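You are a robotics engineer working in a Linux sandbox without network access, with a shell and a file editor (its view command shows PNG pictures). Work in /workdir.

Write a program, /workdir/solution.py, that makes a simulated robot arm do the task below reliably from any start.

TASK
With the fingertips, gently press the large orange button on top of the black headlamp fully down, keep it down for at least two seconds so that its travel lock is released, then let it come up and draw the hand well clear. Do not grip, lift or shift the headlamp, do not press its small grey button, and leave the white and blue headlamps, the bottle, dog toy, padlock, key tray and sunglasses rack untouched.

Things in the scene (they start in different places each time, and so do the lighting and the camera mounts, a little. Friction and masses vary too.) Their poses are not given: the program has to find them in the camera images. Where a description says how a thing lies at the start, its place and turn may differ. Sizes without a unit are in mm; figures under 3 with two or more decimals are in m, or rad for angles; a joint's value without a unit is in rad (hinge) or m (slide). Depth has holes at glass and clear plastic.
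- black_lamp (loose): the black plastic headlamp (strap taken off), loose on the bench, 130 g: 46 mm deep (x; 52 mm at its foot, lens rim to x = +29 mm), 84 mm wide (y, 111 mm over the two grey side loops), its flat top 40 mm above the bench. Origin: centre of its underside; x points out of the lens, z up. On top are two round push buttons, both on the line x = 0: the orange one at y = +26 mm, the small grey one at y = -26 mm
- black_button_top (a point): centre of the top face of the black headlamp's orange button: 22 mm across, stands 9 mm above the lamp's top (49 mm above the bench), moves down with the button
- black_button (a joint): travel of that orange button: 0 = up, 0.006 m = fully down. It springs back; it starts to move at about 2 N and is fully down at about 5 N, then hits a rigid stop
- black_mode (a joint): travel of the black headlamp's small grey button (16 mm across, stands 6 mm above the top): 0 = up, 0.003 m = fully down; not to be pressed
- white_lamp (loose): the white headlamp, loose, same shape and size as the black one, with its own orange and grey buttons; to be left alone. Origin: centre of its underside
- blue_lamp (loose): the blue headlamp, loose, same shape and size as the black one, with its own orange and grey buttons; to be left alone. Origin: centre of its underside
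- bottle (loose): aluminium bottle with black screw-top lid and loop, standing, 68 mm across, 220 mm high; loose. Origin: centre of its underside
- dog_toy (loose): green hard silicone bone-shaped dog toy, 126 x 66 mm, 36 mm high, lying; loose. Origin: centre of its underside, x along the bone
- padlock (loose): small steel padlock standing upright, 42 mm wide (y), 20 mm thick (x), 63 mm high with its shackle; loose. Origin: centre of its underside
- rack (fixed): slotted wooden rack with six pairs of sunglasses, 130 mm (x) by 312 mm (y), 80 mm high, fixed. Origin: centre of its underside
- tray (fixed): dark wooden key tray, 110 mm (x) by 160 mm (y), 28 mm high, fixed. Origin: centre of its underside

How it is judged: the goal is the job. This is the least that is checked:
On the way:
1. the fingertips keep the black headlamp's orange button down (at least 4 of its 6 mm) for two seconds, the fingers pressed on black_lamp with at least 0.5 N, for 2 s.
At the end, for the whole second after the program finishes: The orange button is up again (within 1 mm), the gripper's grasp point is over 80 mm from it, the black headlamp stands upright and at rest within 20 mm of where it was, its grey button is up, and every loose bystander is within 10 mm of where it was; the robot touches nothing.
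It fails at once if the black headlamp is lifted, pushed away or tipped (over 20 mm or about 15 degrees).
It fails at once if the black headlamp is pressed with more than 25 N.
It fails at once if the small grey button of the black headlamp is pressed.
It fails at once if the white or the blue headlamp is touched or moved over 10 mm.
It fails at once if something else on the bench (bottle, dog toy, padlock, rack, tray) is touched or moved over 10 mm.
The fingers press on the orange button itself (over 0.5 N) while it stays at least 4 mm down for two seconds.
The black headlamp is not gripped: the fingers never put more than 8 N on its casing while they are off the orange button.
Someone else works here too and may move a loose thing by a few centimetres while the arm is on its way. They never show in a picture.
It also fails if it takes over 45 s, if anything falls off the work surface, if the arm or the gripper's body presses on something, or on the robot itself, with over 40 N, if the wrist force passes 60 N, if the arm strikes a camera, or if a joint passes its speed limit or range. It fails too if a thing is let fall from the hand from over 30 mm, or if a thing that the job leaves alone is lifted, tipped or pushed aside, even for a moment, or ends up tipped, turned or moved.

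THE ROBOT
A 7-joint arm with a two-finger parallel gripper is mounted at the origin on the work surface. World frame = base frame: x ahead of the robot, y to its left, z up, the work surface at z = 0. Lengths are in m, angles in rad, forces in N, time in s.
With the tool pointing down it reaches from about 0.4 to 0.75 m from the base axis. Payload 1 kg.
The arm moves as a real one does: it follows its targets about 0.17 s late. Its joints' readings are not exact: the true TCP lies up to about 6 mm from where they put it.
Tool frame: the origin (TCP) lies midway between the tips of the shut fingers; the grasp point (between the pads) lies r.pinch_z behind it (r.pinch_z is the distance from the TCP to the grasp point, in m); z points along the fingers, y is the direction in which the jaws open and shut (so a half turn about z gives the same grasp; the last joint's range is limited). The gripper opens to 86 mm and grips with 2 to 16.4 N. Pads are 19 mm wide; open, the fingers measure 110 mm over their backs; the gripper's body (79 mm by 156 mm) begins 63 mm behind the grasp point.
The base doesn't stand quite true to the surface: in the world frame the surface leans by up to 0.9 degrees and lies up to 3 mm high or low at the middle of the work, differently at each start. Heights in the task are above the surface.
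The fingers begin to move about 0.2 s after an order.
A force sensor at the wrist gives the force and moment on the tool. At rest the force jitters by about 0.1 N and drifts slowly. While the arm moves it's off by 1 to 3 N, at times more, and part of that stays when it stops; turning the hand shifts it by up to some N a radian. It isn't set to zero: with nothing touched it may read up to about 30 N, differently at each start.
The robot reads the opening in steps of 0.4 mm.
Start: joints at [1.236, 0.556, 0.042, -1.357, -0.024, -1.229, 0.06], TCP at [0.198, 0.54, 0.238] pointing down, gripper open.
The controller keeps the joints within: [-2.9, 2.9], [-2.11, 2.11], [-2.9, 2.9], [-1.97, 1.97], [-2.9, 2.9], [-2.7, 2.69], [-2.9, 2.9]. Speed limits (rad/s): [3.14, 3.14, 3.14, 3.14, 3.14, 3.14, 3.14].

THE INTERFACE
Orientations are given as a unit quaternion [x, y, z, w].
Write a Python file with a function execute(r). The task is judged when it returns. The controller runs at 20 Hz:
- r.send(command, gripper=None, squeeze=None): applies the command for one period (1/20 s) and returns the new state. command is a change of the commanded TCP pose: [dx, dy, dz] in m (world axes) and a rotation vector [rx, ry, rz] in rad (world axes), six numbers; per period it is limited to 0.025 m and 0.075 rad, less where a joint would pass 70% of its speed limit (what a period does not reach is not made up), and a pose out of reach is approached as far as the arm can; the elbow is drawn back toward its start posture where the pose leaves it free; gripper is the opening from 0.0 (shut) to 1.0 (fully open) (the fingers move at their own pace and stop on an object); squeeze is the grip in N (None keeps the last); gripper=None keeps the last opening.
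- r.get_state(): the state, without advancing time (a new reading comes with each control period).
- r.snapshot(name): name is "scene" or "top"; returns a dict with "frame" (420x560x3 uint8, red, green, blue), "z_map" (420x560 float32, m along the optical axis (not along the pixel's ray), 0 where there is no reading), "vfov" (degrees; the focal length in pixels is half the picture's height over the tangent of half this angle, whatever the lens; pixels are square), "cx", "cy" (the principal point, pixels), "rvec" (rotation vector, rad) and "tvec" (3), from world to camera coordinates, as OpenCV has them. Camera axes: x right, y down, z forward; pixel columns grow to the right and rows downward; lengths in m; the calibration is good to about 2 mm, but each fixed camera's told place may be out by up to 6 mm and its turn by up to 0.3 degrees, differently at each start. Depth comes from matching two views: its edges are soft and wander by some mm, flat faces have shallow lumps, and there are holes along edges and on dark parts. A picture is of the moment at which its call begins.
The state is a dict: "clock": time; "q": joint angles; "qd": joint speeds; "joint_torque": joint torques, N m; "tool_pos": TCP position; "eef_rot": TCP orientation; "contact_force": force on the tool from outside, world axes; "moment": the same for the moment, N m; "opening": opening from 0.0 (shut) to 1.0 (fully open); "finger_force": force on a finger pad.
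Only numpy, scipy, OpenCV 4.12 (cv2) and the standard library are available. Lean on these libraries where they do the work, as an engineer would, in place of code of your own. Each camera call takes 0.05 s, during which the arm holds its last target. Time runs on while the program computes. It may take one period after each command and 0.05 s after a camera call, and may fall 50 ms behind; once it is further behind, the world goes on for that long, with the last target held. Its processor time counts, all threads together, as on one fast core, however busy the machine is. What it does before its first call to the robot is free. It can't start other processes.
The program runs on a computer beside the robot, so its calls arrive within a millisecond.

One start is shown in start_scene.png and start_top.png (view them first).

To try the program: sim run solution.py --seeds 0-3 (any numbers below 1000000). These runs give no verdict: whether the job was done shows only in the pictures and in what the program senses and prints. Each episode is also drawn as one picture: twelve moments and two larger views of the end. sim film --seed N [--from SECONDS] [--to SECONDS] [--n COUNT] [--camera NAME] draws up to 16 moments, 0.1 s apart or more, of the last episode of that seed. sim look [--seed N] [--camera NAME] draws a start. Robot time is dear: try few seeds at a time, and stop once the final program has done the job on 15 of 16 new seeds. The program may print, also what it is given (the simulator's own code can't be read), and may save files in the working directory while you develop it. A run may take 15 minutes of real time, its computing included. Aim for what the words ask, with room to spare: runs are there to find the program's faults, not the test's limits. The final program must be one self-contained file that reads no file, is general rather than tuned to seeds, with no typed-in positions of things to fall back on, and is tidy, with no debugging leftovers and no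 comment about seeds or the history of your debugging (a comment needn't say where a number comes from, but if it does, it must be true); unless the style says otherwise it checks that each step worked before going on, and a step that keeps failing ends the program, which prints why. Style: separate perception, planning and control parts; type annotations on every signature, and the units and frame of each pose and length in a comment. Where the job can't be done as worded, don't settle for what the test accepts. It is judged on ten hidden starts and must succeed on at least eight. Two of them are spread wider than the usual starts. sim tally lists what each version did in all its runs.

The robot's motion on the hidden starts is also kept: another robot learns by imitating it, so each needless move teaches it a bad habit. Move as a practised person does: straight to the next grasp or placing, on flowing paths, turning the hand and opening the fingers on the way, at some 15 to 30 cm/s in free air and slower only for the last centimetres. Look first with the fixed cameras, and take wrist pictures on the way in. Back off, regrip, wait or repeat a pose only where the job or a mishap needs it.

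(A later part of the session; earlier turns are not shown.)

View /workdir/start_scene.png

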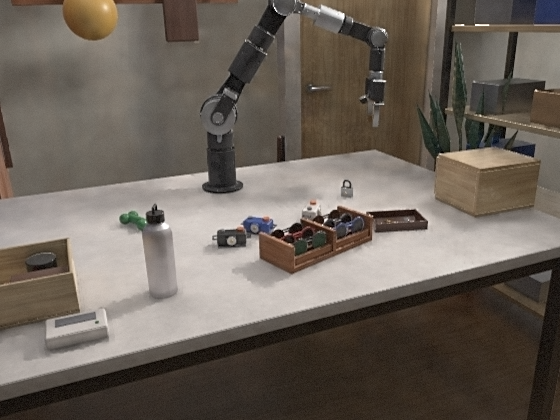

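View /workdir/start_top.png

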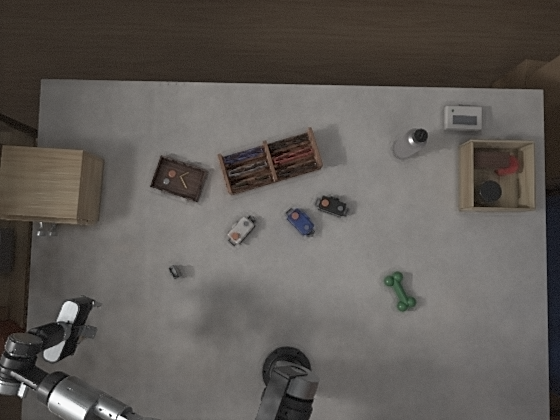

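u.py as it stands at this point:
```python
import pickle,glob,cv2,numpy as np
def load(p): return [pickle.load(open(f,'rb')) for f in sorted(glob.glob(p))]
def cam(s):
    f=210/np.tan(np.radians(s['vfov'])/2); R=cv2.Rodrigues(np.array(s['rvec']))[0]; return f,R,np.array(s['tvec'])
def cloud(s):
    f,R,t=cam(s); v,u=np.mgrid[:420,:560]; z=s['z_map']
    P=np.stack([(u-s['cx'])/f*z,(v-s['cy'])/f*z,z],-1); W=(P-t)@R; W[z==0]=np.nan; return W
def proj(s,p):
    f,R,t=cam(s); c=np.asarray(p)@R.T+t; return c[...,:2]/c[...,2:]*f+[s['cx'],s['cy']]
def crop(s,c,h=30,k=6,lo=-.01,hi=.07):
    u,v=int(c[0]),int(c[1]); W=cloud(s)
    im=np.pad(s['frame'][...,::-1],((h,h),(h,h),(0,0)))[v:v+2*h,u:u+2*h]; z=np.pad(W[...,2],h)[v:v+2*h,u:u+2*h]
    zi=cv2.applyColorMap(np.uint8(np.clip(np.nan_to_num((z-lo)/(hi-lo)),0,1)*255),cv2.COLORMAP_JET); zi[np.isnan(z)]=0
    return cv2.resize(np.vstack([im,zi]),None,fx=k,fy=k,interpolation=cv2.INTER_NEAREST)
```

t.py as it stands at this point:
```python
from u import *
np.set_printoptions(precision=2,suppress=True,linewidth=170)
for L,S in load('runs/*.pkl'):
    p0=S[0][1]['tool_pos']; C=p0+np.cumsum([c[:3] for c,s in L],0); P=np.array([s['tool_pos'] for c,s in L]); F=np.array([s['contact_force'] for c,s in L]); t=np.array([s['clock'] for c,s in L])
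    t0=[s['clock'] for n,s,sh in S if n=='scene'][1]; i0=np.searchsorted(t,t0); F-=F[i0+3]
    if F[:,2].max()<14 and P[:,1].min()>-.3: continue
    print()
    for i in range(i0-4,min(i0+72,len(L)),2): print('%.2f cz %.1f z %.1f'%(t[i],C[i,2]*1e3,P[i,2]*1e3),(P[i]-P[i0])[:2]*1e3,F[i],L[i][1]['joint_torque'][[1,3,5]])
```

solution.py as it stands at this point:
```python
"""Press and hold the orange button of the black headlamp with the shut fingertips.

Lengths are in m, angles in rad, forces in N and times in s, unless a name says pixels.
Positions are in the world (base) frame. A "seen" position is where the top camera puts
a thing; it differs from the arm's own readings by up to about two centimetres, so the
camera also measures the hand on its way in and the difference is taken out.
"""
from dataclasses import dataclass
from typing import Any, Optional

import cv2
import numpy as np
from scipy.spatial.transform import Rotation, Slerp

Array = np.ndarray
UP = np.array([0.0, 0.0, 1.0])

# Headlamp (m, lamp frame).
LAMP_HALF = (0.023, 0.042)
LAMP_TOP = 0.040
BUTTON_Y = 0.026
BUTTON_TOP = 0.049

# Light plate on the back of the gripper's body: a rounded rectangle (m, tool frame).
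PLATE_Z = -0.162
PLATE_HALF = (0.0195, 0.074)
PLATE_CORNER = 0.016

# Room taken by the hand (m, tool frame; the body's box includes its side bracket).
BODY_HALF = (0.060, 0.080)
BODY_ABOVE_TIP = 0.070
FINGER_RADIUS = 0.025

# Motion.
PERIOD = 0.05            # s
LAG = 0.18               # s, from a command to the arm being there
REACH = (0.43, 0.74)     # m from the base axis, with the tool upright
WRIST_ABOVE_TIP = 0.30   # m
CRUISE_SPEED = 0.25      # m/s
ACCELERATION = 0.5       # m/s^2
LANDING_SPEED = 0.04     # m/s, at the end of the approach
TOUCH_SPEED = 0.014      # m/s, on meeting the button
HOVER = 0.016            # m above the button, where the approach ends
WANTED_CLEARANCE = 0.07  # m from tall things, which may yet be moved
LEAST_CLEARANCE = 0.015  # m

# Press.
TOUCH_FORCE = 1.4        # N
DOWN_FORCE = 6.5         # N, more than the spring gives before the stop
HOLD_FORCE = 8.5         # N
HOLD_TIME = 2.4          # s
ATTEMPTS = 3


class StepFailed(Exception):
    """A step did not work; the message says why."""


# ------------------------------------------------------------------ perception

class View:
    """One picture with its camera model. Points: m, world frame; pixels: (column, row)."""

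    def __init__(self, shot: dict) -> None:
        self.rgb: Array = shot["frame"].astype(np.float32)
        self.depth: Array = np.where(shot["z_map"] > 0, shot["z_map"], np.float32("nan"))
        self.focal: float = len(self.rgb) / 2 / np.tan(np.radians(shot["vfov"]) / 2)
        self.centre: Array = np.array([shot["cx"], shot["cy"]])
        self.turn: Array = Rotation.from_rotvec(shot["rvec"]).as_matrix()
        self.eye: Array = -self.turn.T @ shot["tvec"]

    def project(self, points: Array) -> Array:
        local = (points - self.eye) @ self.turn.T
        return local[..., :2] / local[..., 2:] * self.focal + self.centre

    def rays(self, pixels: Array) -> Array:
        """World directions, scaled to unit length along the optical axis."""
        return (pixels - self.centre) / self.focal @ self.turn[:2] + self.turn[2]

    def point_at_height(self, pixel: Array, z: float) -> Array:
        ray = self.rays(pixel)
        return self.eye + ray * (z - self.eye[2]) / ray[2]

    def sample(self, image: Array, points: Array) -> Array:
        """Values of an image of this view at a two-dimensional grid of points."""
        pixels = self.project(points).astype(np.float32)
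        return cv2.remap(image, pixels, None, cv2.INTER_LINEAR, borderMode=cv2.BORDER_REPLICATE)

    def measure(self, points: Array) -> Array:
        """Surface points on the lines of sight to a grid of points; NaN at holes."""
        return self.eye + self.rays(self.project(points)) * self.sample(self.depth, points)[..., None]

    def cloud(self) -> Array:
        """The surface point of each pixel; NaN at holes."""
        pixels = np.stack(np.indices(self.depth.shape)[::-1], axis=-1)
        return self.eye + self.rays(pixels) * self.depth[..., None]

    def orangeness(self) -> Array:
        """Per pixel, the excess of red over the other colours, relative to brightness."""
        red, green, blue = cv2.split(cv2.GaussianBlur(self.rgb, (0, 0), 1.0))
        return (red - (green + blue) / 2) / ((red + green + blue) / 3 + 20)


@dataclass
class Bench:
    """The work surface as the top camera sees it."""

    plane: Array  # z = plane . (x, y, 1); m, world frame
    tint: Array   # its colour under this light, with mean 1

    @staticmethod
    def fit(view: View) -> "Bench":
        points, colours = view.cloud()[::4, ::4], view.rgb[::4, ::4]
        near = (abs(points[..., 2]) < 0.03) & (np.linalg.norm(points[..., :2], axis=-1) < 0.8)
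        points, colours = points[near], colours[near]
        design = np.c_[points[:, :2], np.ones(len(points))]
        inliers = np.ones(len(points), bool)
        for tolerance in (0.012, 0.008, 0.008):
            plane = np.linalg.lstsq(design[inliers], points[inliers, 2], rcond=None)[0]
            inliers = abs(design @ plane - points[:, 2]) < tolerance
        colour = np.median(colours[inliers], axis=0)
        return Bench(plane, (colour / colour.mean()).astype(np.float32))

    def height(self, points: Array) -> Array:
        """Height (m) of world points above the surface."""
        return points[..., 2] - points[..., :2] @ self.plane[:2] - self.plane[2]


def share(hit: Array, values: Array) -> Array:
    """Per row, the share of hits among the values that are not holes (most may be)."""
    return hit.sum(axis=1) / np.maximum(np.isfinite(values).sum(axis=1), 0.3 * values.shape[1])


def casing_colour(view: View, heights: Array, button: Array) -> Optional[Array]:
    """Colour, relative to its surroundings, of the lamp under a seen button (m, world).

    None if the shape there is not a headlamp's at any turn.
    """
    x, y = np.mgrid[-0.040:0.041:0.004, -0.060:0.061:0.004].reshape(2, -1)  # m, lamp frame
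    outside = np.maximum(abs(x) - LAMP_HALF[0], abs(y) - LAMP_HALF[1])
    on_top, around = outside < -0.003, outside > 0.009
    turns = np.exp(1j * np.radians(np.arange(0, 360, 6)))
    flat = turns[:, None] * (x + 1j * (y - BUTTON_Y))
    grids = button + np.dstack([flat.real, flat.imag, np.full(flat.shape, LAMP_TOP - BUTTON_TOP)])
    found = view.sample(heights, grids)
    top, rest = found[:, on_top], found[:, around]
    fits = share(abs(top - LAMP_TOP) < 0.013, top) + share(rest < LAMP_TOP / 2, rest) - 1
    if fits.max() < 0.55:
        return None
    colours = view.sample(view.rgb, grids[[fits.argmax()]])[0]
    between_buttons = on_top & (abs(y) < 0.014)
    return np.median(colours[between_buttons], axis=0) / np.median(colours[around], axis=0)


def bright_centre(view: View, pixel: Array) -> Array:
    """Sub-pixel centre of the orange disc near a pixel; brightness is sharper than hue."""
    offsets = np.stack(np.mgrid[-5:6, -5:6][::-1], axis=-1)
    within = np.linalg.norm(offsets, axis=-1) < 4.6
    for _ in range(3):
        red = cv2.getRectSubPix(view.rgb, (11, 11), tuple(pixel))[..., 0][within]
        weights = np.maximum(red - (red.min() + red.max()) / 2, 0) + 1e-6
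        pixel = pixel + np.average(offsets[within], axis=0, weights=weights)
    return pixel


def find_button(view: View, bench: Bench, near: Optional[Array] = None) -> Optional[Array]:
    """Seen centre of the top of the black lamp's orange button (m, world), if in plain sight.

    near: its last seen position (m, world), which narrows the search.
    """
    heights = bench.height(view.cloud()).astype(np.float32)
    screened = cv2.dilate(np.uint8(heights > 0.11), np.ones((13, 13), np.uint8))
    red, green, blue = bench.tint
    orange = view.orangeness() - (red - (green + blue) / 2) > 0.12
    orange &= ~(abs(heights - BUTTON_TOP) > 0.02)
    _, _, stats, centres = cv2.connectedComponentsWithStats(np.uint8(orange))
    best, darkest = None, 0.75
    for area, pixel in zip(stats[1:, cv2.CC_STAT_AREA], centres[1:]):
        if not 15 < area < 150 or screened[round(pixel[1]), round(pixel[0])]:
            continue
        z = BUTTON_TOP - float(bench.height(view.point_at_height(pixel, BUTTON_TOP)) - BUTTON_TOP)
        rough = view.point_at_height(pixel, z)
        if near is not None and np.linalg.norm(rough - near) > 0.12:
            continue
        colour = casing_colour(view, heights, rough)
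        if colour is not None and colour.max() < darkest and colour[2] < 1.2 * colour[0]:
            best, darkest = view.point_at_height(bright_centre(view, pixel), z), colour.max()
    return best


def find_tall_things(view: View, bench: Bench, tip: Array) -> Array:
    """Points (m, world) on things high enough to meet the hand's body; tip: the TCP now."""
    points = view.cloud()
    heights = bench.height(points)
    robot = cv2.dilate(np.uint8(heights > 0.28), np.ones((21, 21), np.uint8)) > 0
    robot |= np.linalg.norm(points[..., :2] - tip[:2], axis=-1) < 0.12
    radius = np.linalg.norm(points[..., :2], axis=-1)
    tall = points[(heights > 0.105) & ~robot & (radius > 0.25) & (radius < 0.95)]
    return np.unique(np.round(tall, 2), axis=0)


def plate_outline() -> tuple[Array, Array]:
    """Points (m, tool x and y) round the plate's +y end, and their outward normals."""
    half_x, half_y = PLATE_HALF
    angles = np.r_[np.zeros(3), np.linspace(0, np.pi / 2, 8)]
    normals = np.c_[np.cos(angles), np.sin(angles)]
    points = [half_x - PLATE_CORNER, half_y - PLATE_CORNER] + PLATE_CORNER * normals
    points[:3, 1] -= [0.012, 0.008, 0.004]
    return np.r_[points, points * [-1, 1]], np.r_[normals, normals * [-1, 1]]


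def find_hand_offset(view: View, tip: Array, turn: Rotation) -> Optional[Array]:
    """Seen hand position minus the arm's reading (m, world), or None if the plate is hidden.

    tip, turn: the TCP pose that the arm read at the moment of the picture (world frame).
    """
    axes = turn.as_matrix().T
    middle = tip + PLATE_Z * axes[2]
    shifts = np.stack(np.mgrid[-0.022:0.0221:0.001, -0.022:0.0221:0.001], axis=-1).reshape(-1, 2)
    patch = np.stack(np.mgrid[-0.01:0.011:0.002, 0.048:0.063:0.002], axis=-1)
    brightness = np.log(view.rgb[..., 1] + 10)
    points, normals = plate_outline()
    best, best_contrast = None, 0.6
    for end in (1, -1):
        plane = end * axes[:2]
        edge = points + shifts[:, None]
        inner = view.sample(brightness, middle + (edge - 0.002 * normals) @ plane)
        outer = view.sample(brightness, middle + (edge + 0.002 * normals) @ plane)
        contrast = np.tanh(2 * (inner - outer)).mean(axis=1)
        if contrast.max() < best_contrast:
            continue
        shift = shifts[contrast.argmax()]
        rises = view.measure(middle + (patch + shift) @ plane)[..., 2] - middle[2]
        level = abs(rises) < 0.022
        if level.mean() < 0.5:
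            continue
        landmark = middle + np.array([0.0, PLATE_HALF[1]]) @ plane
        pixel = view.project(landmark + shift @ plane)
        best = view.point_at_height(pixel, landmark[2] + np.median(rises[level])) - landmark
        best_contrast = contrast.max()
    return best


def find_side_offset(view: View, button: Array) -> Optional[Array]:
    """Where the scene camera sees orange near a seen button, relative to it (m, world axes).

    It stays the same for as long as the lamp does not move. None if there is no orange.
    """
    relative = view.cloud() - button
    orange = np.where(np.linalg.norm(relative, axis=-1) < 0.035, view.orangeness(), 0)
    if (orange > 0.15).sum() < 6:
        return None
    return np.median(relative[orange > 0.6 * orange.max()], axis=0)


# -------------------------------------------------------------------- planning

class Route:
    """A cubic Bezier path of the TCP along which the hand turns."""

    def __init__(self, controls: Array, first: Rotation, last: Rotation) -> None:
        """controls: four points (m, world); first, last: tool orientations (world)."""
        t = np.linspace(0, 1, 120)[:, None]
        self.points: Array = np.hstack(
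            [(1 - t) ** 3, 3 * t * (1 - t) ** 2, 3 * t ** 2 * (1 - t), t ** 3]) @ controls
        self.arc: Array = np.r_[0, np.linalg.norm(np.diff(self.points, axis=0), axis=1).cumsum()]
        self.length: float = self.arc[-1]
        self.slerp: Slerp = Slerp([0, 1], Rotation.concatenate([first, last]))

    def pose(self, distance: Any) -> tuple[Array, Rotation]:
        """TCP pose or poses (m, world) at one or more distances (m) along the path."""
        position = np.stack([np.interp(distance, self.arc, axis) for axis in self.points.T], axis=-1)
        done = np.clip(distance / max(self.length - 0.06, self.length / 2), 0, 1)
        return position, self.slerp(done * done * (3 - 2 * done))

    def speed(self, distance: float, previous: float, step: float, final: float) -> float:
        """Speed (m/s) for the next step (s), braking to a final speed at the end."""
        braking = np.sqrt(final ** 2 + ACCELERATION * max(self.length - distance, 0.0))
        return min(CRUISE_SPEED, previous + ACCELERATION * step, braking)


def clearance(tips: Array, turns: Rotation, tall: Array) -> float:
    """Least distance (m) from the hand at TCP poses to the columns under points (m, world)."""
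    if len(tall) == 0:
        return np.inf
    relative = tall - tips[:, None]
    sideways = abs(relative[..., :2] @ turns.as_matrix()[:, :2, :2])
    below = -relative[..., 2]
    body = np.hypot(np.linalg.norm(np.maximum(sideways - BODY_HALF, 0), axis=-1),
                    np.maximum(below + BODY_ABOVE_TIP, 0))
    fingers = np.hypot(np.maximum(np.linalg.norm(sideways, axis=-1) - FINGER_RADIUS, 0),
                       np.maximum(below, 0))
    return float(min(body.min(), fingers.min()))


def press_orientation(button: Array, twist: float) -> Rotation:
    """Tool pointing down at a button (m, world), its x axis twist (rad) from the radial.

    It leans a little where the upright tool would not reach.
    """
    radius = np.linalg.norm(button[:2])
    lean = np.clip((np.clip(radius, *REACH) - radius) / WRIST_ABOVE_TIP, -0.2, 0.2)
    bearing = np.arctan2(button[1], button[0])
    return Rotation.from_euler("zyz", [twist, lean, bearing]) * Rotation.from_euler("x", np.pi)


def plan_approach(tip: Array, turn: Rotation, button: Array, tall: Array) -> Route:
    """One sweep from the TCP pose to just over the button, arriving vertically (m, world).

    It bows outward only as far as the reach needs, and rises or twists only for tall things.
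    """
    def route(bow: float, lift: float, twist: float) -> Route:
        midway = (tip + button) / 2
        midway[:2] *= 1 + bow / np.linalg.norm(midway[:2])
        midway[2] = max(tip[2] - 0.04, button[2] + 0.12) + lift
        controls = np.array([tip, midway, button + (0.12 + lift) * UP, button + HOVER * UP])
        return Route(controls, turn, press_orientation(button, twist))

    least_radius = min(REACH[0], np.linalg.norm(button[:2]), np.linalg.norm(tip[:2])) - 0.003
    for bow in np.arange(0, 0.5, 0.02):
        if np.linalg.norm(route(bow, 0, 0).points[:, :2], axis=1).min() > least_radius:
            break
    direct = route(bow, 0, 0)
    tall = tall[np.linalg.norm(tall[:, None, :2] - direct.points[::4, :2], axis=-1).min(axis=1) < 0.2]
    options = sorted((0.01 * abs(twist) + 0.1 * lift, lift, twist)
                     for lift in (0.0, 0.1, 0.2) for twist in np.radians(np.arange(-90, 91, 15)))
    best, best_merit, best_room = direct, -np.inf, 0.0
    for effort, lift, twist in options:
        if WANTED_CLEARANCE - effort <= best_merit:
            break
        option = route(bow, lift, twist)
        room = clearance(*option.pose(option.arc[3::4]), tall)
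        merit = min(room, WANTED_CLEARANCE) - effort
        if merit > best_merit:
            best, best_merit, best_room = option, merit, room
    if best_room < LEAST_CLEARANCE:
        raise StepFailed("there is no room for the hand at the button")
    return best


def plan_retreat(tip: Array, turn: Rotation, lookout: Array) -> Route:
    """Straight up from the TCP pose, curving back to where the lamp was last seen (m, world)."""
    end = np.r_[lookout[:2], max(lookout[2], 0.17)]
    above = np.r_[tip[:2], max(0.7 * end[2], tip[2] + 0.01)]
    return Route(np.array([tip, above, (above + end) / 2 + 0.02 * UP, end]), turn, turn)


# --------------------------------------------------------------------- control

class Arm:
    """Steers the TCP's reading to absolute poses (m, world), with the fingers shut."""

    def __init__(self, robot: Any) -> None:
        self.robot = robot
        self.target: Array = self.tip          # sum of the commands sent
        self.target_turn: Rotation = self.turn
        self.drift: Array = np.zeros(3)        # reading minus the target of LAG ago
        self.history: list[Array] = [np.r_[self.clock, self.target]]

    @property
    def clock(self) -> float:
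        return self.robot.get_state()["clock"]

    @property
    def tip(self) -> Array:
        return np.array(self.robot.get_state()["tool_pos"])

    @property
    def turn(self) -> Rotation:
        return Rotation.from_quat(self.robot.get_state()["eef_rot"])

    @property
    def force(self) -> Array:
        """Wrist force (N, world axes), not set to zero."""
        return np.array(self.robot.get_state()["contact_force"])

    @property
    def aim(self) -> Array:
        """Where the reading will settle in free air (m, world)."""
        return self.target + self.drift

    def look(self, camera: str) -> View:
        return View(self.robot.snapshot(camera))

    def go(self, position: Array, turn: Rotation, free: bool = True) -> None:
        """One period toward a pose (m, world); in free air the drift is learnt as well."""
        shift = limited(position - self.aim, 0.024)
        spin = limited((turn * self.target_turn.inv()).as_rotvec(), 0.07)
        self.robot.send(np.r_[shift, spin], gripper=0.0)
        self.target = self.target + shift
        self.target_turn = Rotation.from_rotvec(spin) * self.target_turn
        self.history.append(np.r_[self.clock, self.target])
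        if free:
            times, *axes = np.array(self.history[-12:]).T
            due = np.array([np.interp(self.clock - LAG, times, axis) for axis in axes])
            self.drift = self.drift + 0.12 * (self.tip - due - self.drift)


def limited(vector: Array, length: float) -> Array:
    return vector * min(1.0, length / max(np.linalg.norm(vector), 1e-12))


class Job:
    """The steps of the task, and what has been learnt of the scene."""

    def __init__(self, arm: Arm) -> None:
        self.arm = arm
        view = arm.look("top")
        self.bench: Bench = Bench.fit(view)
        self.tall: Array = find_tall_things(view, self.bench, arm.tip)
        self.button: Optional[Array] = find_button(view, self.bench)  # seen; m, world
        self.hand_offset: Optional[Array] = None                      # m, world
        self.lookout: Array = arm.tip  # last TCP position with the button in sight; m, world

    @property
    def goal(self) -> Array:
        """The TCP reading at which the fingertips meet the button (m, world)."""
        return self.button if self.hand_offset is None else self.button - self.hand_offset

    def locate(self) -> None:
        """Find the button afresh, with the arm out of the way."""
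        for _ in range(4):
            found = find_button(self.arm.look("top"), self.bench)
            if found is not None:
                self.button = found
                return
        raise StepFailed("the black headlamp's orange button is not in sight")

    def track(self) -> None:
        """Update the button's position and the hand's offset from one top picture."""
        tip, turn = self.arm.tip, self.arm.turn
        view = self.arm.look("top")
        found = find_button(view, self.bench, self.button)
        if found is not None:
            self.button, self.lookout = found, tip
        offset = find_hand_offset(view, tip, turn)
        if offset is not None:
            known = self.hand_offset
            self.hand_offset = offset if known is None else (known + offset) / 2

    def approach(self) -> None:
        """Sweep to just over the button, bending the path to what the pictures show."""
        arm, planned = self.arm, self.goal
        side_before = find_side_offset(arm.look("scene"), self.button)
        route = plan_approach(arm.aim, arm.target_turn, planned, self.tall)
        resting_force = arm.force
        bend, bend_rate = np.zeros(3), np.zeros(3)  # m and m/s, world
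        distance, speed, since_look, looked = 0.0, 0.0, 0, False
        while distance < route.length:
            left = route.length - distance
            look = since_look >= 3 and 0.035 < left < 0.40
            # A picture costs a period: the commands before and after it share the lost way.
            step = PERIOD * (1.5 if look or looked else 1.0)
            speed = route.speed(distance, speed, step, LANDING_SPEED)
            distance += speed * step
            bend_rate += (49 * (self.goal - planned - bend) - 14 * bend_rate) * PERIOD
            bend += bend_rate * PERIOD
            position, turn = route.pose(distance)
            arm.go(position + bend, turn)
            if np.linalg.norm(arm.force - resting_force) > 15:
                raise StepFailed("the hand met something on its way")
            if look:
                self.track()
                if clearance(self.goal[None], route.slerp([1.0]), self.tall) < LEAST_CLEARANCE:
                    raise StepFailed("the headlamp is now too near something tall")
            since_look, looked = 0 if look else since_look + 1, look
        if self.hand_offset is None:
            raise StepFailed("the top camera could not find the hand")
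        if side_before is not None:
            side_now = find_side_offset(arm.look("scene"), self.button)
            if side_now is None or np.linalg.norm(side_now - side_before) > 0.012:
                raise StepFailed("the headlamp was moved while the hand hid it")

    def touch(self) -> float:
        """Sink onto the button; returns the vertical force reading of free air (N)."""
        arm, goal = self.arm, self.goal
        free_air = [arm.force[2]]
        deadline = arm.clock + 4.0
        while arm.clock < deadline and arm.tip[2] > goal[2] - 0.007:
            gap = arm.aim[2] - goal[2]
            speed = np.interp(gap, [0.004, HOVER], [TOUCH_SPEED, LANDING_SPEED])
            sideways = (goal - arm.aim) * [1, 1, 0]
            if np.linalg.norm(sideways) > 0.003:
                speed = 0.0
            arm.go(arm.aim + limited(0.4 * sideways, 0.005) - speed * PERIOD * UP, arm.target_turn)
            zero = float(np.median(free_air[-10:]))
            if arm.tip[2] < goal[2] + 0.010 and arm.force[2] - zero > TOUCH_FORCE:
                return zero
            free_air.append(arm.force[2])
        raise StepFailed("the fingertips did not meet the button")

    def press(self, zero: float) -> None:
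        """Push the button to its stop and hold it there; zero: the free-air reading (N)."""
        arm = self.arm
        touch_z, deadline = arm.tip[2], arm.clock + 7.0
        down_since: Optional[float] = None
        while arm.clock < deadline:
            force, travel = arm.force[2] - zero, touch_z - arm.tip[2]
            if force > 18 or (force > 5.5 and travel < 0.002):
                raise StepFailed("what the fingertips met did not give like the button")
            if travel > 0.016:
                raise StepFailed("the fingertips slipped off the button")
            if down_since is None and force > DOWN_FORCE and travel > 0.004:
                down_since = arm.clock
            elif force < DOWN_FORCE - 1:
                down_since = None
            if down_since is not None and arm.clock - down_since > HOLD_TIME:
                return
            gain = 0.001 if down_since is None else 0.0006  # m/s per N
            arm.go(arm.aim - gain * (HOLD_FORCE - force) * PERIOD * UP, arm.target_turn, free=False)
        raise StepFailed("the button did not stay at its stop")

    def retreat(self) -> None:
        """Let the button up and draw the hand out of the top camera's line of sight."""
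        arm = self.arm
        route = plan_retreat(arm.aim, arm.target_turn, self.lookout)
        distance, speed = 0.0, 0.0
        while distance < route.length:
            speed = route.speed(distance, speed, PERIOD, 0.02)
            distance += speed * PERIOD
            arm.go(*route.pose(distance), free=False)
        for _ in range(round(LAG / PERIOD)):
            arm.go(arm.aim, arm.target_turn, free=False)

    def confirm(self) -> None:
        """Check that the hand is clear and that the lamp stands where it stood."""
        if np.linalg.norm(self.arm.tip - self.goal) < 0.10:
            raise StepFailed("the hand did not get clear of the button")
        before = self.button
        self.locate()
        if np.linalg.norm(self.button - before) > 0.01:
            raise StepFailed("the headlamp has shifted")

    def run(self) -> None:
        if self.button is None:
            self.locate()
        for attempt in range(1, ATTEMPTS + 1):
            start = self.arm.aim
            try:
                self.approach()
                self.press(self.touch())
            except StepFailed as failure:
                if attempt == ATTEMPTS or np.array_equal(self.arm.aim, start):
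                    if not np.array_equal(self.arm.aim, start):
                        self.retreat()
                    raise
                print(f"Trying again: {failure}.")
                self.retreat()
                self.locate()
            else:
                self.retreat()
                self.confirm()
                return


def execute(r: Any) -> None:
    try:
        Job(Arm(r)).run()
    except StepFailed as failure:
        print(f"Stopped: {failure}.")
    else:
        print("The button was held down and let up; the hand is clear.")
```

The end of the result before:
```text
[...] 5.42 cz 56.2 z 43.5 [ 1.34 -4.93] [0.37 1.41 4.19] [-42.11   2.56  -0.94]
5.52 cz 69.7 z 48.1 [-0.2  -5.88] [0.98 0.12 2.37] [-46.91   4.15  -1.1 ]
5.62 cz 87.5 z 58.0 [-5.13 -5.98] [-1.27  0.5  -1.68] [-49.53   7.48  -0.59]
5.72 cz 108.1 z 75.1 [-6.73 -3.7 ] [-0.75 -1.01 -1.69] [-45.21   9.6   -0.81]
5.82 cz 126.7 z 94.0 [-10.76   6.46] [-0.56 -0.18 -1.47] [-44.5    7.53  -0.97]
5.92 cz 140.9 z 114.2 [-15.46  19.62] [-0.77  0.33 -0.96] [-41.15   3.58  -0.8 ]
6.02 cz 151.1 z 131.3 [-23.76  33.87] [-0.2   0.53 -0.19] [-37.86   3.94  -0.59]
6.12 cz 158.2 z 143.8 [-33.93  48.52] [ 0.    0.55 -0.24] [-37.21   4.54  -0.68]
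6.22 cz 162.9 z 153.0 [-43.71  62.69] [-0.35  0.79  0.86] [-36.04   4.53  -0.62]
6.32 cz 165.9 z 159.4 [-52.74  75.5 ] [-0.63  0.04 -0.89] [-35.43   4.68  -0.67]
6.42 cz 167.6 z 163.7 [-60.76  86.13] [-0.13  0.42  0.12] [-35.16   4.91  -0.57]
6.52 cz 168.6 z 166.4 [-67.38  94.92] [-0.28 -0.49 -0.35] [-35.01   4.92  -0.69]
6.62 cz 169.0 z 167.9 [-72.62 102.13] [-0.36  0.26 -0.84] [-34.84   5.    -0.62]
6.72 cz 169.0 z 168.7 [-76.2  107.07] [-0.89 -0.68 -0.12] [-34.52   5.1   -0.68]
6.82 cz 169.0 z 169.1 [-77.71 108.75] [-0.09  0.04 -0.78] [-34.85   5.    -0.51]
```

```bash
cd /workdir; python - <<'E'
s=open('solution.py').read()
s=s.replace('PLATE_Z = -0.162','PLATE_Z = -0.164')
s=s.replace('''HOLD_TIME = 2.4          # s
''','''HOLD_TIME = 2.4          # s
PUSH_GAIN = 0.0011       # m/s per N short of the holding force
GIVE = 0.0004            # m per N once the button is on its stop
''')
s=s.replace('''            gain = 0.001 if down_since is None else 0.0006  # m/s per N
            arm.go(arm.aim - gain * (HOLD_FORCE - force) * PERIOD * UP, arm.target_turn, free=False)
''','''            # On the stop the force climbs even under a fixed target, so the hand gives to it.
            base = base - PUSH_GAIN * (HOLD_FORCE - force) * PERIOD * UP
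            arm.go(base + GIVE * max(force - SPRING_FORCE, 0) * UP, arm.target_turn, free=False)
''')
s=s.replace("touch_z, deadline = arm.tip[2], arm.clock + 7.0","base, touch_z, deadline = arm.aim, arm.tip[2], arm.clock + 7.0")
s=s.replace("DOWN_FORCE = 6.5 ","SPRING_FORCE = 5.5       # N, about the most that the spring takes\nDOWN_FORCE = 6.5 ")
s=s.replace("force > 5.5 and travel","force > SPRING_FORCE and travel").replace("force < DOWN_FORCE - 1","force < SPRING_FORCE")
s=s.replace("DOWN_FORCE = 6.5         # N, more than the spring gives before the stop","DOWN_FORCE = 6.5         # N, shows that the button is on its stop")
open('solution.py','w').write(s)
w=open('wrap.txt').read()
w=w.replace("F[::6]","F[::3]").replace("Job.track=track;","""_conf=Job.confirm
def confirm(s):
    b=s.button; _conf(s); print('  shift',(s.button-b)*1e3,'clear %.3f'%np.linalg.norm(s.arm.tip-s.goal))
Job.confirm=confirm
Job.track=track;""")
open('wrap.txt','w').write(w)
E
rm runs/*; cat solution.py wrap.txt > dbg.py; sim run dbg.py --seeds 0,1,2,6,7
```

```text
seed 0: ran (10.07 s, 0.07 s of it while the program computed)
  peaks (forces smoothed over 0.04 s; joint_speed as a share of its limit): {'wrist_N': 13.28, 'joint_speed': 0.17}
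  printed:
    side [-7.5 -1.2 -6. ]
    side [-10.2  -1.7  -5. ]
    touch t 3.82 button [483.1 149.5  60.2] off [3.6 3.3 6. ] err [-0.5  0.1 -1. ] lastseen 0.128 q4 -1.75
      F [ 2.3  3.4  3.9  4.2  4.3  5.9  8.2  9.8 10.8 12.1 12.3 10.1 10.4 10.9  8.5  9.9  7.9  8.7  9.9  7.5  9.   8.6] max 12.3 travel 5.8 down for 2.60
      shift [-1.2 -2.1 -0. ] clear 0.172
    The button was held down and let up; the hand is clear.
seed 1: ran (10.32 s, 0.07 s of it while the program computed)
  peaks (forces smoothed over 0.04 s; joint_speed as a share of its limit): {'wrist_N': 13.91, 'joint_speed': 0.18}
  printed:
    side [  0.1  -4.1 -13.7]
    side [  8.1  -7.3 -10.9]
    touch t 4.07 button [530.8  51.7  46.7] off [-4.9 12.7 -1.4] err [-0.4  0.7  1.2] lastseen 0.140 q4 -1.63
      F [ 2.9  3.6  4.2  4.5  4.9  6.7 10.7 13.7 10.4 10.6 10.   9.2  9.4  8.6  9.1  8.6  8.9  8.8  8.6  8.8  8.5  8.6] max 14.7 travel 5.9 down for 2.55
      shift [-1.6 -1.3  0. ] clear 0.185
    The button was held down and let up; the hand is clear.
seed 2: ran (11.87 s, 0.07 s of it while the program computed)
  peaks (forces smoothed over 0.04 s; joint_speed as a share of its limit): {'wrist_N': 8.42, 'joint_speed': 0.21}
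  printed:
    side [  1.3   0.2 -13.4]
    side [  0.6   0.4 -13.8]
    touch t 5.47 button [ 496.5 -342.5   48.6] off [8.5 6.9 4.3] err [0.1 0.8 0.8] lastseen 0.201 q4 -1.41
      F [2.9 3.8 4.8 6.3 6.5 6.9 7.2 7.4 7.7 8.  7.9 8.1 8.2 8.3 8.2 8.4 8.3 8.5 8.2 8.5 8.2] max 8.6 travel 5.8 down for 2.75
      shift [-0.4  0.2  0. ] clear 0.236
    The button was held down and let up; the hand is clear.
seed 6: ran (10.32 s, 0.07 s of it while the program computed)
  peaks (forces smoothed over 0.04 s; joint_speed as a share of its limit): {'wrist_N': 14.33, 'joint_speed': 0.15}
  printed:
    side [  1.5   1.5 -10.6]
    side [  1.    3.1 -11.8]
    touch t 4.02 button [595.6 198.5  55.8] off [-6.5 -1.7  3. ] err [-0.5  0.3 -1. ] lastseen 0.132 q4 -1.32
      F [ 2.5  3.3  3.7  4.2  5.   5.2  7.7  9.8 11.7 13.2 11.  10.8 10.4  9.9  9.6  9.3  9.1  9.   8.7  8.9  8.8  8.6] max 13.6 travel 6.0 down for 2.60
      shift [-0.9 -0.5  0. ] clear 0.176
    The button was held down and let up; the hand is clear.
seed 7: ran (10.27 s, 0.07 s of it while the program computed)
  peaks (forces smoothed over 0.04 s; joint_speed as a share of its limit): {'wrist_N': 12.94, 'joint_speed': 0.15}
  printed:
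    side [-7.6  8.4 -1.7]
    side [-1.6  5.3 -1.2]
    touch t 3.92 button [663.5 262.5  49.8] off [-4.4  2.6 -4.1] err [-0.4  0.5  1.4] lastseen 0.135 q4 -0.96
      F [ 2.3  3.1  3.6  4.3  4.9  5.4  7.3  9.1 10.6 11.9 12.7 12.6 11.  10.8 10.2  9.9  9.6  9.3  9.4  9.1  9.2  8.8  8.8] max 13.0 travel 6.0 down for 2.60
      shift [-1.7 -0.7 -0. ] clear 0.176
    The button was held down and let up; the hand is clear.
seed 0 drawn, picture: /workdir/pics/film_23_0.png
seed 1 drawn, picture: /workdir/pics/film_23_1.png
seed 2 drawn, picture: /workdir/pics/film_23_2.png
seed 6 drawn, picture: /workdir/pics/film_23_6.png
seed 7 drawn, picture: /workdir/pics/film_23_7.png
5 run
```

```bash
cd /workdir; cat > c.py <<'E'
from u import *
rows=[]
for L,S in load('runs/*.pkl'):
    sc=[x for x in S if x[0]=='scene']; c=proj(sc[-1][2],sc[-1][1]['tool_pos']+[0,0,.01])
    rows.append(np.vstack([cv2.resize(cv2.getRectSubPix(x[2]['frame'],(40,40),tuple(np.round(c)+.5))[...,::-1],None,fx=6,fy=6,interpolation=cv2.INTER_CUBIC) for x in sc[-2:]]))
while len(rows)%8 and len(rows)>8: rows.append(rows[0]*0)
cv2.imwrite('b.png',np.vstack([np.hstack(rows[i:i+8]) for i in range(0,len(rows),8)]))
E
python c.py; cat > t.py <<'E'
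from u import *
np.set_printoptions(precision=1,suppress=True,linewidth=170)
for L,S in load('runs/*.pkl'):
    p0=S[0][1]['tool_pos']; C=p0+np.cumsum([c[:3] for c,s in L],0); P=np.array([s['tool_pos'] for c,s in L]); F=np.array([s['contact_force'] for c,s in L]); t=np.array([s['clock'] for c,s in L])
    T=[s['clock'] for n,s,sh in S if n=='scene']; i0=np.searchsorted(t,T[-1]); F-=F[np.searchsorted(t,T[-2])+8]
    a=np.arctan2(P[i0,1],P[i0,0]); R=np.array([[np.cos(a),np.sin(a),0],[-np.sin(a),np.cos(a),0],[0,0,1]])
    print(P[i0]*1e3)
    for i in [i0-65,i0-50,i0-25]+list(range(i0,i0+9)): print('%.2f'%t[i],R@(C[i]-C[i0])*1e3,R@(P[i]-P[i0])*1e3,R@F[i])
E
python t.py
```

View /workdir/b.png

```text
[479.3 146.3  47.4]
3.82 [0.  0.  0.2] [-0.2  0.1  5.8] [-0.3  0.9  2.2]
4.57 [ 0.   0.  -3.8] [-0.1  0.   0.1] [-1.1  1.5  4.8]
5.82 [0.  0.  0.3] [ 0. -0. -0.] [-1.8  2.3 11. ]
7.07 [0. 0. 0.] [0. 0. 0.] [-0.6  2.   7.5]
7.17 [-0.   0.   1.2] [-0. -0.  0.] [-0.5  2.1  7.6]
7.22 [-0.   0.1  3.7] [ 0. -0.  0.] [-0.5  2.   6.3]
7.27 [-0.1  0.2  7.5] [ 0.  -0.   0.2] [-0.3  2.   4.4]
7.32 [-0.2  0.7 12.5] [-0.  -0.   1.3] [0.6 1.7 3.8]
7.37 [-0.5  1.6 18.7] [-0.2 -0.1  3.6] [1.7 1.1 2.7]
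7.42 [-1.   3.1 26. ] [-2.1 -0.5  7. ] [0.5 0.8 0.1]
7.47 [-1.8  5.5 34.4] [-5.8 -0.4 11.1] [-1.2  0.7 -1. ]
7.52 [-3.   9.  43.6] [-6.4  0.8 17.3] [-0.  -0.1 -0.9]
[535.5  39.5  43.4]
4.02 [-0.   0.1  0.8] [-0.1  0.3  6.4] [-0.3  0.1  0.1]
4.77 [ 0.   0.  -3.4] [ 0.  -0.   0.5] [-0.7  1.3  4.9]
6.02 [ 0.   0.  -0.1] [-0. -0. -0.] [-0.3  1.8  8.4]
7.27 [0. 0. 0.] [0. 0. 0.] [-0.1  1.7  8.4]
7.37 [-0.   0.   1.2] [-0.  0. -0.] [-0.2  1.7  8.2]
7.42 [-0.   0.1  3.7] [-0.  0.  0.] [-0.1  1.5  6.9]
7.47 [-0.1  0.2  7.5] [-0.   0.   0.2] [0.3 1.2 5.2]
7.52 [-0.4  0.6 12.5] [-0.  -0.1  1.2] [0.5 1.1 4.4]
7.57 [-0.8  1.4 18.7] [-0.6 -0.4  3.7] [0.9 0.2 2.6]
7.62 [-1.6  2.8 26. ] [-2.6 -0.8  7.4] [-0.1 -0.4 -0.6]
7.67 [-2.9  5.  34.4] [-5.4 -0.8 11.9] [-1.2 -1.5 -0.8]
7.72 [-4.8  8.2 43.6] [-5.6 -0.5 18.3] [ 0.5 -0.3 -0. ]
[601.8 200.5  45.9]
4.07 [ 0.   0.  -0.7] [-0.2  0.   5.6] [-1.2  0.4  2.1]
4.82 [ 0.   0.  -4.4] [-0.2  0.   0.1] [-1.7  0.8  4.9]
6.07 [ 0.   0.  -0.2] [ 0. -0.  0.] [-2.5  1.2  9.5]
7.32 [0. 0. 0.] [0. 0. 0.] [-1.8  1.3  8.3]
7.42 [-0.   0.   1.2] [ 0. -0.  0.] [-1.5  1.3  8.2]
7.47 [-0.   0.1  3.7] [-0. -0.  0.] [-1.4  0.9  7.3]
7.52 [-0.1  0.2  7.5] [-0.  -0.   0.1] [-0.9  0.6  4.6]
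7.57 [-0.4  0.6 12.5] [-0.  -0.   0.8] [-0.4  0.3  3.8]
7.62 [-0.9  1.4 18.7] [-0.  -0.   2.9] [0.9 0.3 2.4]
7.67 [-1.7  2.8 26. ] [-1.1 -0.2  6.3] [2.3 0.  0.5]
7.72 [-3.   4.9 34.3] [-4.9 -0.2 10.3] [-1.2 -0.2 -0.4]
7.77 [-5.   8.1 43.6] [-5.4 -0.  16.5] [ 0.  -0.1 -0.8]
[ 488.2 -348.4   39.3]
5.38 [-0.   0.1  4.6] [0.2 0.  7.1] [-0.9  0.5  0.3]
6.12 [0.  0.  0.6] [ 0.  -0.1  0.1] [-0.5  1.9  6.7]
7.38 [0.  0.  0.2] [ 0.  -0.1  0. ] [-1.1  2.1  8.3]
8.62 [0. 0. 0.] [0. 0. 0.] [-1.1  2.2  8.8]
8.72 [-0.   0.   1.2] [-0. -0. -0.] [-1.2  2.3  8.7]
8.78 [-0.1  0.1  3.7] [-0. -0. -0.] [-1.   2.   7.9]
8.82 [-0.2  0.2  7.5] [0.  0.  0.1] [-0.5  1.7  5.3]
8.88 [-0.6  0.7 12.5] [-0.  -0.   0.8] [-0.   1.7  4.3]
8.93 [-1.3  1.5 18.6] [-0.  -0.   3.1] [0.5 1.6 3. ]
8.97 [-2.5  2.9 25.9] [-0.9 -0.4  6.7] [1.4 0.4 0.3]
9.03 [-4.4  5.2 34.1] [-3.9 -0.7 10.8] [-1.3 -0.6 -0.8]
9.07 [-7.2  8.5 43.1] [-4.5 -0.8 16.7] [-0.3 -0.2 -0.7]
[667.5 260.5  49.3]
4.03 [ 0.   0.  -1.6] [-0.  -0.1  5.5] [-0.8  0.3  1.8]
4.78 [ 0.   0.  -5.3] [-0.  -0.   0.1] [-0.8  1.2  5.3]
6.03 [ 0.   0.  -0.6] [ 0. -0. -0.] [-1.7  1.5  9.8]
7.28 [0. 0. 0.] [0. 0. 0.] [-1.   1.3  8.2]
7.38 [-0.   0.   1.2] [-0. -0. -0.] [-1.1  1.4  8.2]
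7.42 [-0.   0.1  3.7] [-0.  0.  0.] [-0.7  1.2  7.2]
7.47 [-0.2  0.2  7.5] [-0.  -0.   0.1] [0.4 1.1 4.8]
7.53 [-0.5  0.7 12.5] [-0.  -0.   0.6] [1.2 0.9 4.1]
7.58 [-1.2  1.5 18.6] [-0.6 -0.1  2.5] [2.  0.7 3. ]
7.62 [-2.3  2.9 25.9] [-2.7 -0.3  5.9] [1.6 0.7 0.8]
7.67 [-4.1  5.2 34.2] [-5.1 -0.4 10.3] [ 0.1  0.4 -1.9]
7.72 [-6.6  8.5 43.2] [-5.5 -0.4 16.6] [ 0.6 -0.3 -2.4]
```

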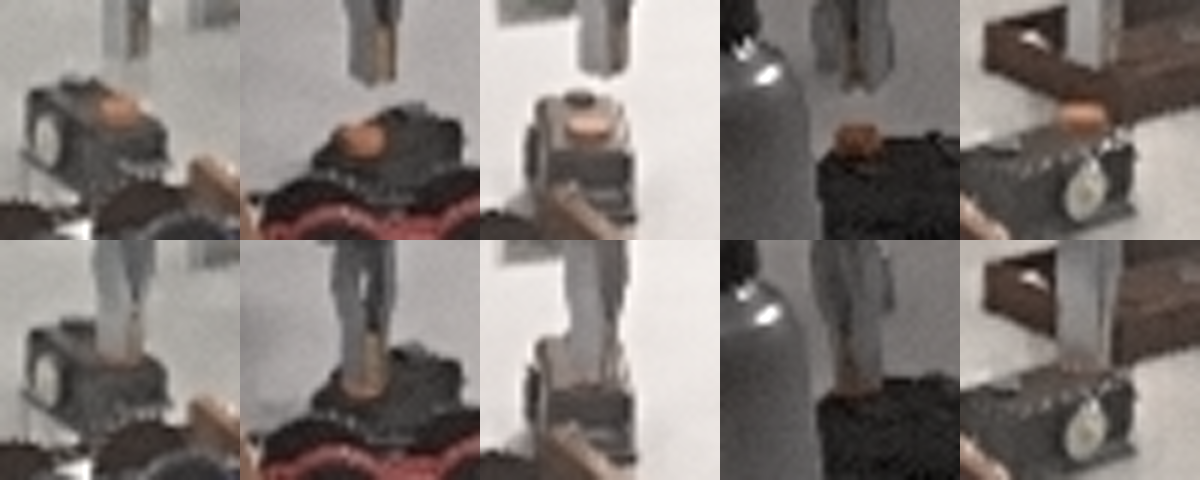

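```bash
cd /workdir; python - <<'E'
s=open('solution.py').read()
def rep(a,b):
    global s
    assert s.count(a)==1,a
    s=s.replace(a,b)
rep('''    """Where the scene camera sees orange near a seen button, relative to it (m, world axes).

    It stays the same for as long as the lamp does not move. None if there is no orange.
    """
    relative = view.cloud() - button
    orange = np.where(np.linalg.norm(relative, axis=-1) < 0.035, view.orangeness(), 0)
    if (orange > 0.15).sum() < 6:
        return None
    return np.median(relative[orange > 0.6 * orange.max()], axis=0)
''','''    """Offset (m, across the line of sight) of the orange near a seen button (m, world).

    It stays the same for as long as the lamp does not move. None if there is no orange.
    """
    points = view.cloud()
    orange = np.where(np.linalg.norm(points - button, axis=-1) < 0.04, view.orangeness(), 0)
    if (orange > 0.15).sum() < 6:
        return None
    centre = points[orange > 0.6 * orange.max()].mean(axis=0)
    return (view.project(centre) - view.project(button)) * np.linalg.norm(button - view.eye) / view.focal
''')
rep('''        z = BUTTON_TOP - float(bench.height(view.point_at_height(pixel, BUTTON_TOP)) - BUTTON_TOP)
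''','''        z = BUTTON_TOP + bench.level(view.point_at_height(pixel, BUTTON_TOP))
''')
rep('''    def height(self, points: Array) -> Array:
        """Height (m) of world points above the surface."""
        return points[..., 2] - points[..., :2] @ self.plane[:2] - self.plane[2]
''','''    def level(self, points: Array) -> Array:
        """World z (m) of the surface under world points."""
        return points[..., :2] @ self.plane[:2] + self.plane[2]

    def height(self, points: Array) -> Array:
        """Height (m) of world points above the surface."""
        return points[..., 2] - self.level(points)
''')
rep('''    """Straight up from the TCP pose, curving back to where the lamp was last seen (m, world)."""
    end = np.r_[lookout[:2], max(lookout[2], 0.17)]
    above = np.r_[tip[:2], max(0.7 * end[2], tip[2] + 0.01)]
''','''    """Up from the TCP pose, curving back to where the lamp was in sight (m, world).

    It sets off a little outward, because the arm lurches inward as its joints reverse.
    """
    end = np.r_[lookout[:2], max(lookout[2], 0.17)]
    outward = tip[:2] / np.linalg.norm(tip[:2])
    above = tip + max(0.7 * end[2] - tip[2], 0.01) * np.r_[0.2 * outward, 1.0]
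''')
rep('''SPRING_FORCE = 5.5       # N, about the most that the spring takes
DOWN_FORCE = 6.5         # N, shows that the button is on its stop
HOLD_FORCE = 8.5         # N
''','''SPRING_FORCE = 5.0       # N, about the most that the spring takes
DOWN_FORCE = 6.3         # N, shows that the button is on its stop
HOLD_FORCE = 7.8         # N
''')
rep("PUSH_GAIN = 0.0011 ","PUSH_GAIN = 0.0014 ")
rep("HOLD_TIME = 2.4 ","HOLD_TIME = 2.3 ")
a=s.index('class Job:'); b=s.index('def execute')
s=s[:a]+'''class Job:
    """The steps of the task, and what has been learnt of the scene."""

    def __init__(self, arm: Arm) -> None:
        self.arm = arm
        view = arm.look("top")
        self.bench: Bench = Bench.fit(view)
        self.tall: Array = find_tall_things(view, self.bench, arm.tip)  # m, world
        self.button: Optional[Array] = find_button(view, self.bench)    # seen; m, world
        self.hand_offset: Optional[Array] = None  # seen hand minus its reading; m, world
        self.side_offset: Optional[Array] = None  # m, across the scene camera's line of sight
        self.lookouts: list[Array] = [arm.tip]    # TCP places with the button in sight; m, world

    @property
    def goal(self) -> Array:
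        """The TCP reading at which the fingertips meet the button (m, world)."""
        return self.button if self.hand_offset is None else self.button - self.hand_offset

    def locate(self) -> None:
        """Find the button afresh, with the arm out of the way."""
        for _ in range(4):
            found = find_button(self.arm.look("top"), self.bench)
            if found is not None:
                self.button = found
                return
        raise StepFailed("the black headlamp's orange button is not in sight")

    def side_look(self) -> Optional[Array]:
        """The button's offset in a new scene picture (m, across the line of sight)."""
        return find_side_offset(self.arm.look("scene"), self.button)

    def track(self) -> None:
        """Update the button's position and the hand's offset from one top picture."""
        tip, turn = self.arm.tip, self.arm.turn
        view = self.arm.look("top")
        found = find_button(view, self.bench, self.button)
        if found is not None:
            moved = np.linalg.norm(found - self.button) > 0.008
            self.button = found
            self.lookouts.append(tip)
            if moved:
                self.side_offset = self.side_look()
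        offset = find_hand_offset(view, tip, turn)
        if offset is not None:
            known = self.hand_offset
            self.hand_offset = offset if known is None else (known + offset) / 2

    def approach(self, route: Route) -> None:
        """Sweep to just over the button, bending the route to what the pictures show."""
        arm, planned = self.arm, self.goal
        resting_force = arm.force
        bend, bend_rate = np.zeros(3), np.zeros(3)  # m and m/s, world
        distance, speed, since_look, looked = 0.0, 0.0, 0, False
        while distance < route.length:
            look = since_look >= 3 and 0.035 < route.length - distance < 0.40
            # A picture costs a period: the commands before and after it share the lost way.
            step = PERIOD * (1.5 if look or looked else 1.0)
            speed = route.speed(distance, speed, step, LANDING_SPEED)
            distance += speed * step
            bend_rate += BEND_RATE * (BEND_RATE * (self.goal - planned - bend) - 2 * bend_rate) * PERIOD
            bend += bend_rate * PERIOD
            position, turn = route.pose(distance)
            arm.go(position + bend, turn)
            if np.linalg.norm(arm.force - resting_force) > 15:
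                raise StepFailed("the hand met something on its way")
            if look:
                self.track()
                if clearance(self.goal[None], route.slerp([1.0]), self.tall) < LEAST_CLEARANCE:
                    raise StepFailed("the headlamp is now too near something tall")
            since_look, looked = 0 if look else since_look + 1, look

    def check_aim(self) -> None:
        """With the hand hiding the lamp from above, check from the side that it is still there."""
        if self.hand_offset is None:
            raise StepFailed("the top camera could not find the hand")
        if self.side_offset is not None:
            offset = self.side_look()
            if offset is None or np.linalg.norm(offset - self.side_offset) > 0.007:
                raise StepFailed("the headlamp was moved while the hand hid it")

    def touch(self) -> float:
        """Sink onto the button; returns the vertical force reading of free air (N)."""
        arm, goal = self.arm, self.goal
        free_air = [arm.force[2]]
        deadline = arm.clock + 4.0
        while arm.clock < deadline and arm.tip[2] > goal[2] - 0.006:
            sideways = (goal - arm.aim) * [1, 1, 0]
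            speed = np.interp(arm.aim[2] - goal[2], [0.003, HOVER], [TOUCH_SPEED, LANDING_SPEED])
            sink = speed * PERIOD if np.linalg.norm(sideways) < 0.004 else 0.0
            arm.go(arm.aim + limited(0.4 * sideways, 0.005) - sink * UP, arm.target_turn)
            zero = float(np.median(free_air[-10:]))
            if arm.tip[2] < goal[2] + 0.008 and arm.force[2] - zero > TOUCH_FORCE:
                return zero
            free_air.append(arm.force[2])
        raise StepFailed("the fingertips did not meet the button")

    def press(self, zero: float) -> None:
        """Push the button to its stop and hold it there; zero: the free-air reading (N)."""
        arm = self.arm
        base, touch_z, deadline = arm.aim, arm.tip[2], arm.clock + 7.0
        down_since, stop_travel = np.inf, 0.0
        while arm.clock < deadline:
            force, travel = arm.force[2] - zero, touch_z - arm.tip[2]
            if force > 20 or (force > SPRING_FORCE and travel < 0.002):
                raise StepFailed("what the fingertips met did not give like the button")
            if travel > 0.016:
                raise StepFailed("the fingertips slipped off the button")
            if down_since == np.inf and force > DOWN_FORCE and travel > 0.004:
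                down_since, stop_travel = arm.clock, travel
            elif force < SPRING_FORCE - 1 or travel < stop_travel - 0.0005:
                down_since = np.inf
            if arm.clock - down_since > HOLD_TIME:
                return
            # On the stop the force climbs even under a fixed target, so the hand gives to it.
            base = base - PUSH_GAIN * (HOLD_FORCE - force) * PERIOD * UP
            arm.go(base + GIVE * max(force - SPRING_FORCE, 0) * UP, arm.target_turn, free=False)
        raise StepFailed("the button did not stay at its stop")

    def retreat(self, lookout: Array) -> None:
        """Let the button up and draw the hand back to a lookout (m, world)."""
        arm = self.arm
        route = plan_retreat(arm.aim, arm.target_turn, lookout)
        distance, speed = 0.0, 0.0
        while distance < route.length:
            speed = route.speed(distance, speed, PERIOD, 0.02)
            distance += speed * PERIOD
            arm.go(*route.pose(distance), free=False)
        for _ in range(round(LAG / PERIOD)):
            arm.go(arm.aim, arm.target_turn, free=False)

    def confirm(self) -> None:
        """Check that the hand is clear and that the lamp stands where it stood."""
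        if np.linalg.norm(self.arm.tip - self.goal) < 0.10:
            raise StepFailed("the hand did not get clear of the button")
        before = self.button
        self.locate()
        if np.linalg.norm(self.button - before) > 0.01:
            raise StepFailed("the headlamp has shifted")

    def run(self) -> None:
        for attempt in range(ATTEMPTS):
            if attempt > 0 or self.button is None:
                self.locate()
            self.side_offset = self.side_look()
            route = plan_approach(self.arm.aim, self.arm.target_turn, self.goal, self.tall)
            try:
                self.approach(route)
                self.check_aim()
                self.press(self.touch())
            except StepFailed as failure:
                print(f"Backing off: {failure}.")
                # Further back than the last lookout, as the lamp may have come this way.
                self.retreat(self.lookouts[-3:][0])
            else:
                self.retreat(self.lookouts[-1])
                self.confirm()
                return
        raise StepFailed(f"{ATTEMPTS} attempts to press the button failed")


'''+s[b:]
rep("LANDING_SPEED = 0.04 ","BEND_RATE = 7.0          # 1/s, at which the path follows a change of its goal\nLANDING_SPEED = 0.04 ")
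open('solution.py','w').write(s)
w=open('wrap.txt').read().replace("b,l=s.button,s.lookout;","b=s.button;").replace("s.lookout-","s.lookouts[-1]-").replace("F[::3]","F[::6]")
open('wrap.txt','w').write(w)
E
rm runs/*; cat solution.py wrap.txt > dbg.py; sim run dbg.py --seeds 8-15 | grep -v drawn
```

```text
seed 8: ran (11.32 s, 0.07 s of it while the program computed)
  peaks (forces smoothed over 0.04 s; joint_speed as a share of its limit): {'wrist_N': 14.37, 'joint_speed': 0.21}
  printed:
    side [ 6.9 15. ]
    side [ 8.9 15.4]
    touch t 5.03 button [ 421.5 -266.    50.1] off [0.5 1.8 1.6] err [0.8 1.2 1.8] lastseen 0.212 q4 -1.72
      F [ 2.2  3.5  4.5 14.1 10.5  9.   8.   7.7  7.7  7.6] max 14.1 travel 5.8 down for 2.45
      shift [-4.3  1.8  0. ] clear 0.242
    The button was held down and let up; the hand is clear.
seed 9: ran (9.12 s, 0.07 s of it while the program computed)
  peaks (forces smoothed over 0.04 s; joint_speed as a share of its limit): {'wrist_N': 9.03, 'joint_speed': 0.15}
  printed:
    side [-4.2 -3.6]
    side [-4.6 -3.4]
    touch t 3.12 button [418.7 256.5  43.8] off [ 4.4  6.3 -3.5] err [-1.2  0.5  1.5] lastseen 0.072 q4 -1.81
      F [2.  3.1 4.5 7.4 7.5 7.5 7.4 7.6 7.6 7.5 8.4] max 8.4 travel 5.9 down for 2.50
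      shift [-1.7 -0.8  0. ] clear 0.141
    The button was held down and let up; the hand is clear.
seed 10: ran (9.72 s, 0.07 s of it while the program computed)
  peaks (forces smoothed over 0.04 s; joint_speed as a share of its limit): {'wrist_N': 12.48, 'joint_speed': 0.15}
  printed:
    side [ 5. 13.]
    side [ 3.9 11.1]
    touch t 3.62 button [546.5 233.6  53.4] off [-1.9  1.6  2.3] err [-0.5  0.4  0.9] lastseen 0.135 q4 -1.46
      F [ 2.7  4.1  4.9  9.7 12.2  9.9  8.6  8.2  7.8  7.8  7.8] max 12.4 travel 5.8 down for 2.50
      shift [-3.7 -3.   0. ] clear 0.179
    The button was held down and let up; the hand is clear.
seed 11: ran (11.87 s, 0.07 s of it while the program computed)
  peaks (forces smoothed over 0.04 s; joint_speed as a share of its limit): {'wrist_N': 9.24, 'joint_speed': 0.21}
  printed:
    side [-5.1 10.6]
    side [-6.  11.8]
    touch t 5.52 button [ 337.2 -309.2   50.7] off [-5.   6.4  2. ] err [ 0.2  1.2 -1.1] lastseen 0.213 q4 -1.81
      F [2.4 4.  4.9 7.7 8.1 8.4 8.8 9.  9.  8.8 8.7] max 9.1 travel 5.7 down for 2.50
      shift [-2.7  1.9 -0. ] clear 0.242
    The button was held down and let up; the hand is clear.
seed 12: ran (9.87 s, 0.07 s of it while the program computed)
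  peaks (forces smoothed over 0.04 s; joint_speed as a share of its limit): {'wrist_N': 12.61, 'joint_speed': 0.14}
  printed:
    side [-5.2 15.5]
    side [-5.3 16. ]
    touch t 3.72 button [634.7 298.5  45.9] off [-5.1  3.4 -3.2] err [-0.5  1.1  1.6] lastseen 0.135 q4 -1.01
      F [ 2.5  3.7  4.6  8.6 11.7 10.6  9.7  8.8  8.3  8.1  8. ] max 12.5 travel 6.0 down for 2.55
      shift [-3.4 -2.8 -0. ] clear 0.180
    The button was held down and let up; the hand is clear.
seed 13: ran (9.62 s, 0.07 s of it while the program computed)
  peaks (forces smoothed over 0.04 s; joint_speed as a share of its limit): {'wrist_N': 13.25, 'joint_speed': 0.14}
  printed:
    side [-4.7 16.1]
    side [-4.9 16.7]
    touch t 3.38 button [504.2 289.5  54.9] off [1.6 5.2 4.2] err [-0.5  0.1  0.5] lastseen 0.129 q4 -1.53
      F [ 2.1  3.6  4.6  8.1 11.4  9.5  9.   8.4  8.1  8.   7.7] max 12.6 travel 6.0 down for 2.60
      shift [-2.  -1.5 -0. ] clear 0.179
    The button was held down and let up; the hand is clear.
seed 14: ran (10.32 s, 0.07 s of it while the program computed)
  peaks (forces smoothed over 0.04 s; joint_speed as a share of its limit): {'wrist_N': 13.78, 'joint_speed': 0.17}
  printed:
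    side [-2.   9.5]
    side [-1.9 11.1]
    touch t 4.12 button [550.5  99.1  53.6] off [-4.7  8.5  2.3] err [-0.4  0.4 -1.5] lastseen 0.137 q4 -1.56
      F [ 2.3  3.9  4.9  9.1 13.6 10.1  8.7  8.1  7.9  7.9  7.9] max 13.6 travel 6.0 down for 2.50
      shift [-2.6 -0.9 -0. ] clear 0.180
    The button was held down and let up; the hand is clear.
seed 15: ran (10.58 s, 0.08 s of it while the program computed)
  peaks (forces smoothed over 0.04 s; joint_speed as a share of its limit): {'wrist_N': 13.73, 'joint_speed': 0.2}
  printed:
    side [-0.4  7.8]
    side [-0.3  9.6]
    touch t 4.38 button [495.5 -62.2  43.1] off [-1.8  8.7 -1.3] err [-0.2  0.9  1.5] lastseen 0.132 q4 -1.72
      F [ 2.7  3.7  5.1 11.2  8.2  7.5  7.6  8.   8.   8.   8.1] max 13.8 travel 5.9 down for 2.55
      shift [-3.7 -0.4 -0. ] clear 0.181
    The button was held down and let up; the hand is clear.
8 run
```

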